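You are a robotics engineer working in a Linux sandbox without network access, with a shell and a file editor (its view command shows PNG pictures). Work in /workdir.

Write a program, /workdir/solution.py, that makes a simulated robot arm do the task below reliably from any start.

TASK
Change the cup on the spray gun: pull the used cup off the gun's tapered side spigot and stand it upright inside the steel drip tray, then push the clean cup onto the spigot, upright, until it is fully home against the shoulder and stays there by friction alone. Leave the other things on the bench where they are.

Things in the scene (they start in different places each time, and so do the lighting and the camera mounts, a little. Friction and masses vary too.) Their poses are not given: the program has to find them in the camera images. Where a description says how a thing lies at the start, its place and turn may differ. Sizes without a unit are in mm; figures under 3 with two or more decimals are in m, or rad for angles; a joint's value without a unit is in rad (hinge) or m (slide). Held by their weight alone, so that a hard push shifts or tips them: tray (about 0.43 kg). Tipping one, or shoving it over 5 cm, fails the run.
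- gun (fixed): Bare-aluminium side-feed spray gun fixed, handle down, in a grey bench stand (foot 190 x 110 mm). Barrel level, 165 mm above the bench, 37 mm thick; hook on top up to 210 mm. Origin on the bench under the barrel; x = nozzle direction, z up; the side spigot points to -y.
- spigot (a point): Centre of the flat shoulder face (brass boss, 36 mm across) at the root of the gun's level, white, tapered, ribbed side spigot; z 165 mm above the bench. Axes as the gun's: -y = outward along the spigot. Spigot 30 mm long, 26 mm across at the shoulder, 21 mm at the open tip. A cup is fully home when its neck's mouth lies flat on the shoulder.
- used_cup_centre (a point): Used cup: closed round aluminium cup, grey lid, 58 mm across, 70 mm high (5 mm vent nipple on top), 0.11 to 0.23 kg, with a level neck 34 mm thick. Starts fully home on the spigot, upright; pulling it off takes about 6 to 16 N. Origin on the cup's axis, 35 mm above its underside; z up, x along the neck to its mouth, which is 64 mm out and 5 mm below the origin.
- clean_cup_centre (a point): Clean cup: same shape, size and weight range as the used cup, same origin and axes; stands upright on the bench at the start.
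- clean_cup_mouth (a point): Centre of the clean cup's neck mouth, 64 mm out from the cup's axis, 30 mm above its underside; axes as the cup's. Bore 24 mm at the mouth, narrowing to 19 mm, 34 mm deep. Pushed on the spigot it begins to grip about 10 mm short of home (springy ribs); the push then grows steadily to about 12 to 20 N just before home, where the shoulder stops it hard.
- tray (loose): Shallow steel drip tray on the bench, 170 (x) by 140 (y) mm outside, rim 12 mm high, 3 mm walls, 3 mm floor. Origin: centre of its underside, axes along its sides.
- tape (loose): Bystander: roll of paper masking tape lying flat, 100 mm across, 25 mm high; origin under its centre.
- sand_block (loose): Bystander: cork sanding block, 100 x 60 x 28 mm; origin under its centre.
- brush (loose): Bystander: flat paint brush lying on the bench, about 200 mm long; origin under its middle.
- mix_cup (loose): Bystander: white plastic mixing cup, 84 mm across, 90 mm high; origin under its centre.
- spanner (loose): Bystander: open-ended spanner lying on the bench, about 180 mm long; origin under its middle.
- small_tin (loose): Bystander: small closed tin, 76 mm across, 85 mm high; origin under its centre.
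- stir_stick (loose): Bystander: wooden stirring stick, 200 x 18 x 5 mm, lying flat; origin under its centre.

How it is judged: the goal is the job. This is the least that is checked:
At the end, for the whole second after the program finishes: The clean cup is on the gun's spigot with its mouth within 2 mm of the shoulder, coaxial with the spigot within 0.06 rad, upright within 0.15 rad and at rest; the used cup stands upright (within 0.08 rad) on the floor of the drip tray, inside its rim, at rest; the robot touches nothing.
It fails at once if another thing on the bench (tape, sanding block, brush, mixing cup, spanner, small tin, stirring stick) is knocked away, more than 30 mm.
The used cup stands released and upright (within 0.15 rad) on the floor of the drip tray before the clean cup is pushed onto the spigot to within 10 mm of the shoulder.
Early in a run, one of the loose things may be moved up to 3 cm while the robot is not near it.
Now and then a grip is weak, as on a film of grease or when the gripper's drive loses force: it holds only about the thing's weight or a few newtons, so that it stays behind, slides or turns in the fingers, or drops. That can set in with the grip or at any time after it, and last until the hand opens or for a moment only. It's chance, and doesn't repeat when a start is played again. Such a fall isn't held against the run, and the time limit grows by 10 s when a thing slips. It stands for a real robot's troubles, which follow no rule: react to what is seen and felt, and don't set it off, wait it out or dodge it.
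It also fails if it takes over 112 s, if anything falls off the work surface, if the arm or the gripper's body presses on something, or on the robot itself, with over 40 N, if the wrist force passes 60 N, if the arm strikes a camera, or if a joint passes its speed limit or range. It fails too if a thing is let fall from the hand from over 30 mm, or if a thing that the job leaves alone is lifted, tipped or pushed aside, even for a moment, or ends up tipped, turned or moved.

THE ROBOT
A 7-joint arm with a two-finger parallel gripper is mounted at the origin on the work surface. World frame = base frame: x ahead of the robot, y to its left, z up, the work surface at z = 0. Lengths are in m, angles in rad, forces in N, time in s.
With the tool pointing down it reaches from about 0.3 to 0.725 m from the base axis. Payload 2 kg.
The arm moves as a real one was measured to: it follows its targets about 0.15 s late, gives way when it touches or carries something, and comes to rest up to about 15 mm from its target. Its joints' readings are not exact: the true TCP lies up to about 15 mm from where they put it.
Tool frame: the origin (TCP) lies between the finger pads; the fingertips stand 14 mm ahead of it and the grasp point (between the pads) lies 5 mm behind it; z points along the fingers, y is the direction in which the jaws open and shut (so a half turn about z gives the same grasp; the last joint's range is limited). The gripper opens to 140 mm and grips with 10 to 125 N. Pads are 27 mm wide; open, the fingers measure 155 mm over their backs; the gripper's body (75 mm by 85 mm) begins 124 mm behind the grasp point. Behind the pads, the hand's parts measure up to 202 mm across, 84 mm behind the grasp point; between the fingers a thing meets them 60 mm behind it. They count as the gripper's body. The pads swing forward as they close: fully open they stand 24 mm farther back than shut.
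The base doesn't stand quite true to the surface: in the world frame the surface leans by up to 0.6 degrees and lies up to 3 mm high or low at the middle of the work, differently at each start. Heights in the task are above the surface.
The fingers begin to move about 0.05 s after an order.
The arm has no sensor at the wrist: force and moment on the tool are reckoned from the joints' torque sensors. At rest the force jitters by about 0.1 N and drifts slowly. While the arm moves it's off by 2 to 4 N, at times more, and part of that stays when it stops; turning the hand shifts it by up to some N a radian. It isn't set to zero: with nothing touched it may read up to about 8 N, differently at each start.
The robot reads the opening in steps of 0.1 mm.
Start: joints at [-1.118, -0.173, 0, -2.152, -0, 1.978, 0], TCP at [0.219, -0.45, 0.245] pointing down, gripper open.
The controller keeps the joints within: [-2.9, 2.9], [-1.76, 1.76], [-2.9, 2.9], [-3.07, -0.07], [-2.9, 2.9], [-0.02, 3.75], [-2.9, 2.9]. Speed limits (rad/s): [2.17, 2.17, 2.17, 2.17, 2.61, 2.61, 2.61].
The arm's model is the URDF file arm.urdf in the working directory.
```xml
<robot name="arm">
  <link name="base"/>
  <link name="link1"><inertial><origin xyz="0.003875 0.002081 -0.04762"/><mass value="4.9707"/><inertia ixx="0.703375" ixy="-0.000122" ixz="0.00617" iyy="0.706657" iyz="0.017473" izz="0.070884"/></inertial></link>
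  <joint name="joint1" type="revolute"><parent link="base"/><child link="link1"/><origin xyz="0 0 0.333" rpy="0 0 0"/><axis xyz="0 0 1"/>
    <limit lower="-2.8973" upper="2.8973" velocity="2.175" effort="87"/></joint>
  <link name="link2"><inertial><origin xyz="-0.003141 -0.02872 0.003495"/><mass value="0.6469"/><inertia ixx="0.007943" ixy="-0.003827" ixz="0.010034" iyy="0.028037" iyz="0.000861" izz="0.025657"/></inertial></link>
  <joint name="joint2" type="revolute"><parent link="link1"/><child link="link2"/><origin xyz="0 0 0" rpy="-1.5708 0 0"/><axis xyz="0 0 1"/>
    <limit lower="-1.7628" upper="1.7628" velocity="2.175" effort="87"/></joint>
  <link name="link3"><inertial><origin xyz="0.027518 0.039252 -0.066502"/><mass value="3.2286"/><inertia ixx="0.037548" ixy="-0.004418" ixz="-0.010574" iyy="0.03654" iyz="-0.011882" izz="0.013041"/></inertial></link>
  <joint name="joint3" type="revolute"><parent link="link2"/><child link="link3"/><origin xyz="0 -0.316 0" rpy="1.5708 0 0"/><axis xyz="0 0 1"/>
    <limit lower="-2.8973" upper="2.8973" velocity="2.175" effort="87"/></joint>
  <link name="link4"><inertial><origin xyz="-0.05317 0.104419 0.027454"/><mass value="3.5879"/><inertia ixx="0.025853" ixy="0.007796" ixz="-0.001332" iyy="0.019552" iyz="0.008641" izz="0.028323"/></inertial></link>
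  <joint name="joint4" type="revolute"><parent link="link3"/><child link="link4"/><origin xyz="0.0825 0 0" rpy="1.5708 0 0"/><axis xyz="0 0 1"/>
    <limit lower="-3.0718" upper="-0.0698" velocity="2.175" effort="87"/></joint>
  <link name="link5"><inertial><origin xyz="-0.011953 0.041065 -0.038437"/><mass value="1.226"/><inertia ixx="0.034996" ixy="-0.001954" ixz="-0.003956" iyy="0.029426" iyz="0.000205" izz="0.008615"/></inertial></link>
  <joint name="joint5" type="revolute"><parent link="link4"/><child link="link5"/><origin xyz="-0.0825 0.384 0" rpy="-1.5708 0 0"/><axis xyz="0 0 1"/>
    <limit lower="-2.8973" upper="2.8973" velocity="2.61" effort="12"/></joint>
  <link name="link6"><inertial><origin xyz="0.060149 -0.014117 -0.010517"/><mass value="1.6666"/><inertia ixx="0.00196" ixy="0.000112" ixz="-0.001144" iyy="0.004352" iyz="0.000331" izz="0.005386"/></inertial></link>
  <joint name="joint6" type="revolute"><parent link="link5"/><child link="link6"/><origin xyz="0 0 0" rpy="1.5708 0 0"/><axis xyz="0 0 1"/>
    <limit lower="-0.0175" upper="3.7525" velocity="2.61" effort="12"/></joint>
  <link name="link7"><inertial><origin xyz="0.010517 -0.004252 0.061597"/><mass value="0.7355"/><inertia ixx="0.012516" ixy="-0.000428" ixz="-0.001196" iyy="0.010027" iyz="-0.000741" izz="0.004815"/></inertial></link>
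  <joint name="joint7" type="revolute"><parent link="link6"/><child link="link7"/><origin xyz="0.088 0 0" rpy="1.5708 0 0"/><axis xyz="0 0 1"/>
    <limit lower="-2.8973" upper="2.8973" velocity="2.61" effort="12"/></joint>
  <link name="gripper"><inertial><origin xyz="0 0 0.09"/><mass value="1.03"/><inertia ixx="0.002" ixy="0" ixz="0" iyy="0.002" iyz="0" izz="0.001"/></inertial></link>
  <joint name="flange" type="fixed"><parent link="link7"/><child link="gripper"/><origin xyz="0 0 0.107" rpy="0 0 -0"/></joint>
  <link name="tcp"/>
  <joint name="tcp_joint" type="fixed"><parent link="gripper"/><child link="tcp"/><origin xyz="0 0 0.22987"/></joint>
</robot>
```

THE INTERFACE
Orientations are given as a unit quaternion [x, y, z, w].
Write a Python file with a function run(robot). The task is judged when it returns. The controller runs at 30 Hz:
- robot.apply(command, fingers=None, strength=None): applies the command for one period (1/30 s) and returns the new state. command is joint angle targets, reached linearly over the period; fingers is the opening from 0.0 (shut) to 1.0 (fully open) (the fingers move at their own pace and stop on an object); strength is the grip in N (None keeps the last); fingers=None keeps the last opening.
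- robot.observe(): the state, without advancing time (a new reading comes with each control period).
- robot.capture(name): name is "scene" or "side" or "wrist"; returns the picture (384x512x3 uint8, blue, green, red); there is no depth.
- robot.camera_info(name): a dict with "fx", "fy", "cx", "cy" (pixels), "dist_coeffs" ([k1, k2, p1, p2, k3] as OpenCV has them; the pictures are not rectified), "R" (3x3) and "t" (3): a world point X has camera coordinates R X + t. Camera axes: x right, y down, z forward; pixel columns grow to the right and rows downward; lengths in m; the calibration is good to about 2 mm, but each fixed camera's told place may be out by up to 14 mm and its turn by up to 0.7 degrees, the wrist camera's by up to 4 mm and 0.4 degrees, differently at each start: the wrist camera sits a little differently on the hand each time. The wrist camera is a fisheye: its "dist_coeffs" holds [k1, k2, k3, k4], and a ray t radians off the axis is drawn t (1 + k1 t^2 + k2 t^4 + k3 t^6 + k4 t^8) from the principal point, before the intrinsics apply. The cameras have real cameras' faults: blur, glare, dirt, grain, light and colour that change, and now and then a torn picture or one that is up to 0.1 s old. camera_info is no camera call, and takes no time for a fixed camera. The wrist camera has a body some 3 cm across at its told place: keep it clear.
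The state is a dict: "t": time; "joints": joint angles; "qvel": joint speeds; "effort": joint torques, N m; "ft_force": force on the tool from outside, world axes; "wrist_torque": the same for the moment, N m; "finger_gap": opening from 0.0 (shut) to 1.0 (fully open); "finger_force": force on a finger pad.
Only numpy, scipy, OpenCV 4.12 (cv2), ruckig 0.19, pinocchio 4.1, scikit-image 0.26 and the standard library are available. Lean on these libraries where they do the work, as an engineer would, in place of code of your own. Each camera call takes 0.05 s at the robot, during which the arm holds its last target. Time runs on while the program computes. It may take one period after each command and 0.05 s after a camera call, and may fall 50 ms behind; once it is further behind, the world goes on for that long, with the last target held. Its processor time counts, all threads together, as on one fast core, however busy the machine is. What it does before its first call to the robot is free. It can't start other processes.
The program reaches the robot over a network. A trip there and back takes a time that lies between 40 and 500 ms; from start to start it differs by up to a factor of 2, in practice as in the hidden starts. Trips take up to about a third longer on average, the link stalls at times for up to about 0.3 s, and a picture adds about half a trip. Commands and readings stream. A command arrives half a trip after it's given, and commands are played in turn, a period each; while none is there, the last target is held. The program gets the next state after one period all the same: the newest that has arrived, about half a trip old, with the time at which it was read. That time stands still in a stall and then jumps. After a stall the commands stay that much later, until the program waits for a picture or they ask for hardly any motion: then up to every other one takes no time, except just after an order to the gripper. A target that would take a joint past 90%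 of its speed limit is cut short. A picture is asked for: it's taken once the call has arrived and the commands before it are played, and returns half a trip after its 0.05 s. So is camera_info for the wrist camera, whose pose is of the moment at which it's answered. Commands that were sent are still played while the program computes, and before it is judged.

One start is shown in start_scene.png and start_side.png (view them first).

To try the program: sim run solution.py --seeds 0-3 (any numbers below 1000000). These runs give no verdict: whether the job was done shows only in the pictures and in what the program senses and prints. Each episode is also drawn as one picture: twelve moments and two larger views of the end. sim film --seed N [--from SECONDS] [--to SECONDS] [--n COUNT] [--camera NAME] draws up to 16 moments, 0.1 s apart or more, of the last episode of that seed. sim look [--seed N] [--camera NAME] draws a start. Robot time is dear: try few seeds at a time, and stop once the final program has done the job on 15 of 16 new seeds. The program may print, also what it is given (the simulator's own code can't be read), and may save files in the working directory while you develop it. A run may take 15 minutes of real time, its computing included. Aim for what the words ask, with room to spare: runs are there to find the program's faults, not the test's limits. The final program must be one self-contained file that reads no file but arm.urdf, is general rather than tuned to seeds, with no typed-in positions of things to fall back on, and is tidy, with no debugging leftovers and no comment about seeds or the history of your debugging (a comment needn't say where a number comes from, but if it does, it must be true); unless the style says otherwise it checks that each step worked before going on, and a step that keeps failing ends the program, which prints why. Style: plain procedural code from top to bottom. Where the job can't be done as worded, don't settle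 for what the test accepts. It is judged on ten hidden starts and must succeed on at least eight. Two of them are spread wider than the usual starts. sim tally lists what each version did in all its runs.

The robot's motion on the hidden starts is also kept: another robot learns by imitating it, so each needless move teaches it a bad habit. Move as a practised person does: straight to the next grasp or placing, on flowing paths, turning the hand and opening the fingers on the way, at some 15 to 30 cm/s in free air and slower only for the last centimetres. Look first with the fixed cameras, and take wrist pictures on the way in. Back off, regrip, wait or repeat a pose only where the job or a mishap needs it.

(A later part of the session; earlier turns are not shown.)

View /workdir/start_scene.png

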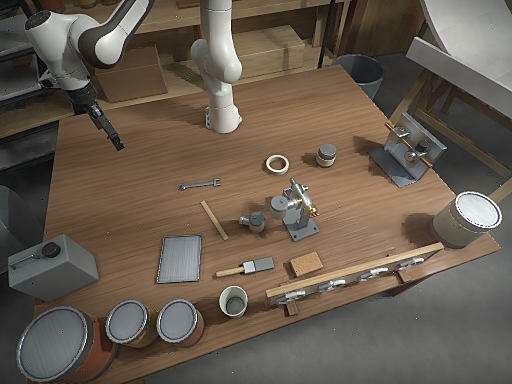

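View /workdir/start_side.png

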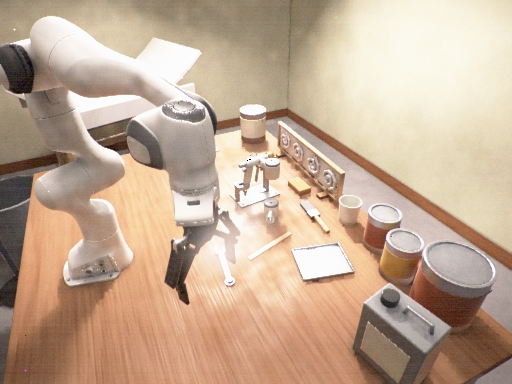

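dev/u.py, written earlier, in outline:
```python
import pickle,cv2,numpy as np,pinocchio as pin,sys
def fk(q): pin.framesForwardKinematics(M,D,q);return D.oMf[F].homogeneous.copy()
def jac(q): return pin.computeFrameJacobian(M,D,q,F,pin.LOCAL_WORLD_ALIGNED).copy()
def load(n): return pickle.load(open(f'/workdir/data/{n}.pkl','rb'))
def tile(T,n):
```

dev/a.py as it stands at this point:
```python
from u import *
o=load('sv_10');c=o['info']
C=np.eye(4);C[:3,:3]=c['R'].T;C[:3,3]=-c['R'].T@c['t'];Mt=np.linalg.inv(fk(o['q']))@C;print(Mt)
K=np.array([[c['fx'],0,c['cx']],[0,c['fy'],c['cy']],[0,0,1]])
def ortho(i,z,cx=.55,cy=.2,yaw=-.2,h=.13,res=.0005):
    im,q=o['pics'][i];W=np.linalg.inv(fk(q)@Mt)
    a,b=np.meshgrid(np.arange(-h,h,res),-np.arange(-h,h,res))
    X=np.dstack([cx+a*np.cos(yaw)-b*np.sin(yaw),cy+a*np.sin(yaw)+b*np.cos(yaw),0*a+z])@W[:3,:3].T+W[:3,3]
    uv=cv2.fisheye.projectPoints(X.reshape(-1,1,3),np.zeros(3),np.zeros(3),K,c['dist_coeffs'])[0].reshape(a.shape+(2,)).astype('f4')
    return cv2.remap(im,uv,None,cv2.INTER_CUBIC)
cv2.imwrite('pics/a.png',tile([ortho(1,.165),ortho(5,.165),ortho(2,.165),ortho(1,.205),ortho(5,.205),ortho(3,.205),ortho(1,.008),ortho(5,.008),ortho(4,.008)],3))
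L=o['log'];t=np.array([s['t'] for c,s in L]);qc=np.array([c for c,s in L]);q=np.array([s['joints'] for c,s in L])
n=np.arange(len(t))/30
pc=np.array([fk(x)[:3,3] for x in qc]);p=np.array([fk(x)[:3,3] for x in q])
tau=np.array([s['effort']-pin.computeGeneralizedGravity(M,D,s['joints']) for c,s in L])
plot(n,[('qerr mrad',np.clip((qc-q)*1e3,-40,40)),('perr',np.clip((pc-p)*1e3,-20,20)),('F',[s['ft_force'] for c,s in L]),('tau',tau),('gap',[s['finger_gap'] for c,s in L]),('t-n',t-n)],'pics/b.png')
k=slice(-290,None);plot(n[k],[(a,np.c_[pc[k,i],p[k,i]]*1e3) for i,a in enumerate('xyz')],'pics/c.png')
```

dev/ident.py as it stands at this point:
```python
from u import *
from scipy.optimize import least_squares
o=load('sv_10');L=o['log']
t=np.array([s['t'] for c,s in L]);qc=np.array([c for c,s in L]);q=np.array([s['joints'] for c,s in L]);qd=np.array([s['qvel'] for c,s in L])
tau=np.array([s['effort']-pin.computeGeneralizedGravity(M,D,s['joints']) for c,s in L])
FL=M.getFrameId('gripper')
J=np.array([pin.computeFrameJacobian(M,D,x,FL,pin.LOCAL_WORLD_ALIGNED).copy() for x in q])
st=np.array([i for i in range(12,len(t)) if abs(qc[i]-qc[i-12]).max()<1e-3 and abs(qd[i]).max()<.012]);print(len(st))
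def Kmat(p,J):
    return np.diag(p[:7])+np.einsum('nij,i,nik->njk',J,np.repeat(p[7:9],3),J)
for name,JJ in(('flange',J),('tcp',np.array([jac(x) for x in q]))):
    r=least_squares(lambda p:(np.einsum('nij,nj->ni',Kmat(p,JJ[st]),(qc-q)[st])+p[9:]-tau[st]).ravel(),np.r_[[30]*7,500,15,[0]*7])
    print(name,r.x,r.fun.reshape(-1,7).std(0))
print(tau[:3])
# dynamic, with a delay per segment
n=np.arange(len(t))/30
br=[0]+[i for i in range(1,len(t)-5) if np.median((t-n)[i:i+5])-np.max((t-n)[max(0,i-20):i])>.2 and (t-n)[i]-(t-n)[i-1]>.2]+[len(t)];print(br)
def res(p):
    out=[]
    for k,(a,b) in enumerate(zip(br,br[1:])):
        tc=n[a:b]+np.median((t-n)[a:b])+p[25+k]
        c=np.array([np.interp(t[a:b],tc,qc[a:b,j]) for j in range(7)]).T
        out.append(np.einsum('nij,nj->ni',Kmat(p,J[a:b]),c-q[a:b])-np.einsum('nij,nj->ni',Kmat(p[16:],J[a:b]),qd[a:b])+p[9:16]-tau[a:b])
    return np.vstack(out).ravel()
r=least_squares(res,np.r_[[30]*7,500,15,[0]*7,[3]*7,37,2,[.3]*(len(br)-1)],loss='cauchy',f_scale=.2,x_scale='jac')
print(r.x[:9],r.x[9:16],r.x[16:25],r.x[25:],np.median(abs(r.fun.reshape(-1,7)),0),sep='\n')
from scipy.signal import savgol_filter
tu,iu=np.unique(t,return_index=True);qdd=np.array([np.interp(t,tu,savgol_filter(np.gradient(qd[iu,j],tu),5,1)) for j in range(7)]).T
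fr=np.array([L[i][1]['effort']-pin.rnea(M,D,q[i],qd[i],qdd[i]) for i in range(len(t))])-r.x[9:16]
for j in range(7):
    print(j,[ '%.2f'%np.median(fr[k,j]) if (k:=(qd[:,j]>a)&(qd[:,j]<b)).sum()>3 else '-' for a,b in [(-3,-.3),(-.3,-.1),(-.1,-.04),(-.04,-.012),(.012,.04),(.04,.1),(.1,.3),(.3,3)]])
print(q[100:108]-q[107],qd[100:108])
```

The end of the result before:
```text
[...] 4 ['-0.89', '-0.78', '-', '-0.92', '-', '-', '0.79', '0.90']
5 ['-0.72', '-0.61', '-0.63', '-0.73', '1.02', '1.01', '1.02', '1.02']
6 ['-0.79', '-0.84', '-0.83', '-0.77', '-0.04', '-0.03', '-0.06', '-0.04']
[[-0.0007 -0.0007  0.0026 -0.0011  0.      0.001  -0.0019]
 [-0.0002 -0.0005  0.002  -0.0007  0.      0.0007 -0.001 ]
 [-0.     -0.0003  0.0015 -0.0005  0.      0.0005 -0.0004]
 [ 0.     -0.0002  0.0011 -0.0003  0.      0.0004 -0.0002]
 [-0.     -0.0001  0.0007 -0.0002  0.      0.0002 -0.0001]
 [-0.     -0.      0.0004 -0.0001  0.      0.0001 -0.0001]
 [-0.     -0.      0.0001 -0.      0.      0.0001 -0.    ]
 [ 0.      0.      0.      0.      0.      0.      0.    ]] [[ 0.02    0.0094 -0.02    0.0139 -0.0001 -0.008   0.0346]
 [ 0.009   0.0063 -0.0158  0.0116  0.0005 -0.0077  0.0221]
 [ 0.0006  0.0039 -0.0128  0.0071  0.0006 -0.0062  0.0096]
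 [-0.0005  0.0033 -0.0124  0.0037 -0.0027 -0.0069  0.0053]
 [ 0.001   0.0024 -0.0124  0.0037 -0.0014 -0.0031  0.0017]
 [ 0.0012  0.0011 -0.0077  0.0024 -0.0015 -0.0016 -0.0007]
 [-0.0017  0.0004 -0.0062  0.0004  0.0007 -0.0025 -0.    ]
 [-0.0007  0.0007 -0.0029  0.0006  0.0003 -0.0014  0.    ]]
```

```bash
cd /workdir; sed -i 's/^FL=M.getFrameId/ex=np.array([jac(s["joints"]).T@np.r_[s["ft_force"],s["wrist_torque"]] for c,s in L]);print(tau[0],ex[0]);ex2=np.array([pin.computeFrameJacobian(M,D,s["joints"],M.getFrameId("gripper"),pin.LOCAL_WORLD_ALIGNED).T@np.r_[s["ft_force"],s["wrist_torque"]] for c,s in L]);print(ex2[0]);ex=[ex,ex2][int(sys.argv[1])];tau=tau+ex\nFL=M.getFrameId/; s/-r.x\[9:16\]$/-r.x[9:16]+ex/; $d' dev/ident.py; python3 dev/ident.py 0; python3 dev/ident.py 1
```

```text
[-0.4843  0.8725 -0.617  -0.2872  0.0682  0.0817 -0.4458] [ 0.6034 -0.5587  0.6301 -0.0248  0.4177 -0.4453  0.4781]
[ 0.6037 -0.9438  0.7157  0.3603 -0.0387 -0.0602  0.4781]
105
flange [ 36.7658  38.0961  58.4728  22.2833  40.1897  27.2715  14.8439 675.4224   8.8638  -0.1342  -0.5706  -0.0424   0.6611   0.299    0.6338   0.0204] [0.0962 0.2683 0.143  0.28   0.3391 0.2707 0.0284]
tcp [ 40.1873  94.703   56.4618  17.3322  50.1055  34.3864  36.0947 179.8212 -17.0534   0.0876  -1.1357   0.1606   1.1653   0.1752   0.7751  -0.0869] [0.3133 0.3389 0.2844 0.3502 0.3929 0.2645 0.1189]
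[[ 0.1191  0.3138  0.0131 -0.312   0.4859 -0.3636  0.0323]
 [ 0.1191  0.3138  0.0131 -0.312   0.4859 -0.3636  0.0323]
 [ 0.1191  0.3138  0.0131 -0.312   0.4859 -0.3636  0.0323]]
[0, 110, 160, 210, 260, 325, 450, 530, 715, 765, 1041]
[ 41.598   41.1742  49.6335  25.2941  68.6159  25.0934   8.298  601.592   12.0896]
[-0.2022 -0.4723 -0.1013  0.5888  0.5743  0.4815  0.007 ]
[ 5.6388  7.4425  6.0762  6.1128 11.2212  2.2735  1.0062 23.7027  1.5637]
[0.4007 0.3236 0.3317 0.3128 0.3395 0.333  0.3132 0.3212 0.3233 0.311 ]
[0.0562 0.2369 0.0813 0.202  0.2012 0.172  0.0557]
0 ['-1.06', '-1.10', '-0.93', '-0.95', '1.15', '1.16', '1.41', '1.58']
1 ['-3.29', '-3.55', '-3.53', '-3.21', '0.19', '0.28', '0.54', '-']
2 ['-', '-', '-0.64', '-0.70', '0.67', '0.44', '-', '-']
3 ['-0.25', '-0.46', '-0.24', '-0.22', '1.12', '1.06', '1.09', '1.37']
4 ['-1.11', '-0.48', '-', '-0.58', '-', '-', '0.22', '1.18']
5 ['-0.57', '-0.79', '-0.83', '-0.83', '0.93', '0.90', '0.81', '1.02']
6 ['-0.45', '-0.38', '-0.37', '-0.38', '0.36', '0.35', '0.34', '0.37']
[-0.4843  0.8725 -0.617  -0.2872  0.0682  0.0817 -0.4458] [ 0.6034 -0.5587  0.6301 -0.0248  0.4177 -0.4453  0.4781]
[ 0.6037 -0.9438  0.7157  0.3603 -0.0387 -0.0602  0.4781]
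105
flange [ 39.6328  35.303   50.9924  23.261   22.238   26.992   10.2761 704.5716  14.4344  -0.1638  -0.0531  -0.1269   0.1483  -0.1979   0.1534   0.0435] [0.0938 0.0499 0.1029 0.0562 0.1501 0.1227 0.0136]
tcp [ 42.9032  94.2398  49.1445  18.0629  32.0893  34.1911  32.5131 196.8512 -12.6853   0.0785  -0.6302   0.0958   0.6612  -0.3272   0.2984  -0.0688] [0.296  0.2523 0.2703 0.2386 0.2171 0.1141 0.1034]
[[ 0.1194 -0.0713  0.0987  0.0731  0.0295  0.0215  0.0323]
 [ 0.1194 -0.0713  0.0987  0.0731  0.0295  0.0215  0.0323]
 [ 0.1194 -0.0713  0.0987  0.0731  0.0295  0.0215  0.0323]]
[0, 110, 160, 210, 260, 325, 450, 530, 715, 765, 1041]
[ 41.8867  38.0244  47.4257  25.6967  38.994   25.3582   6.4519 650.5837  15.4302]
[-0.2064 -0.0818 -0.1657  0.2082 -0.0302  0.1394  0.0223]
[ 5.5803  7.4959  6.2451  5.8723  5.2127  2.3942  0.7973 24.7403  1.9699]
[0.4028 0.3333 0.3355 0.318  0.345  0.3373 0.3159 0.3269 0.3255 0.3174]
[0.0596 0.0677 0.0604 0.0631 0.05   0.0432 0.0391]
0 ['-1.05', '-1.08', '-0.91', '-0.94', '1.15', '1.16', '1.41', '1.60']
1 ['-3.39', '-3.57', '-3.27', '-3.16', '0.18', '0.26', '0.20', '-']
2 ['-', '-', '-0.57', '-0.64', '0.68', '0.42', '-', '-']
3 ['-0.20', '-0.36', '-0.26', '-0.30', '1.12', '1.06', '1.35', '1.50']
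4 ['-1.33', '-0.67', '-', '-0.85', '-', '-', '0.02', '0.89']
5 ['-0.47', '-0.59', '-0.80', '-0.81', '1.09', '0.98', '0.95', '1.06']
6 ['-0.47', '-0.40', '-0.38', '-0.40', '0.35', '0.33', '0.32', '0.35']
```

```bash
cd /workdir; cat > dev/a.py <<'E'
from u import *
T=[]
for s in (0,5,6,14,17,21,22,23):
    im=load(f'st_{s}')['scene'][0]
    l=np.log(cv2.GaussianBlur(im.astype('f4'),(0,0),.8)+8)
    w=l[...,2]-l[...,0];y=l[...,1]-l[...,0]
    def med(a):
        s=cv2.resize(a,None,fx=.25,fy=.25,interpolation=cv2.INTER_AREA)
        return cv2.resize(cv2.medianBlur(np.clip(s*100+100,0,255).astype('u1'),25).astype('f4')/100-1,a.shape[::-1])
    print(s,np.median(w[130:300,130:390]),np.median(y[130:300,130:390]))
    g=np.clip((med(w)-w)/.6,0,1);b=np.clip((y-med(y))/.5,0,1)
    T.append(np.hstack([im[120:310,110:400]]+[cv2.cvtColor((a*255).astype('u1'),8)[120:310,110:400] for a in(g,b)]))
cv2.imwrite('pics/a.png',tile(T,2))
cv2.imwrite('pics/b.png',tile([load(f'st_{s}')['wrist'][:300,112:] for s in range(24)],4))
o=load('sv_10')
cv2.imwrite('pics/c.png',tile([cv2.resize(o['pics'][i][0][y:y+150,x:x+150],None,fx=5,fy=5,interpolation=cv2.INTER_CUBIC) for i,x,y in[(1,180,100),(3,140,0),(4,150,10),(5,145,70)]],2))
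E
python3 dev/a.py
```

View /workdir/pics/a.png

View /workdir/pics/b.png

View /workdir/pics/c.png

```text
0 0.46459603 0.2641387
5 0.51169634 0.261281
6 0.4085474 0.19969988
14 0.56419134 0.31109595
17 0.43469453 0.25899267
21 0.30385256 0.14255619
22 0.47744632 0.24413633
23 0.46767378 0.34674454
```

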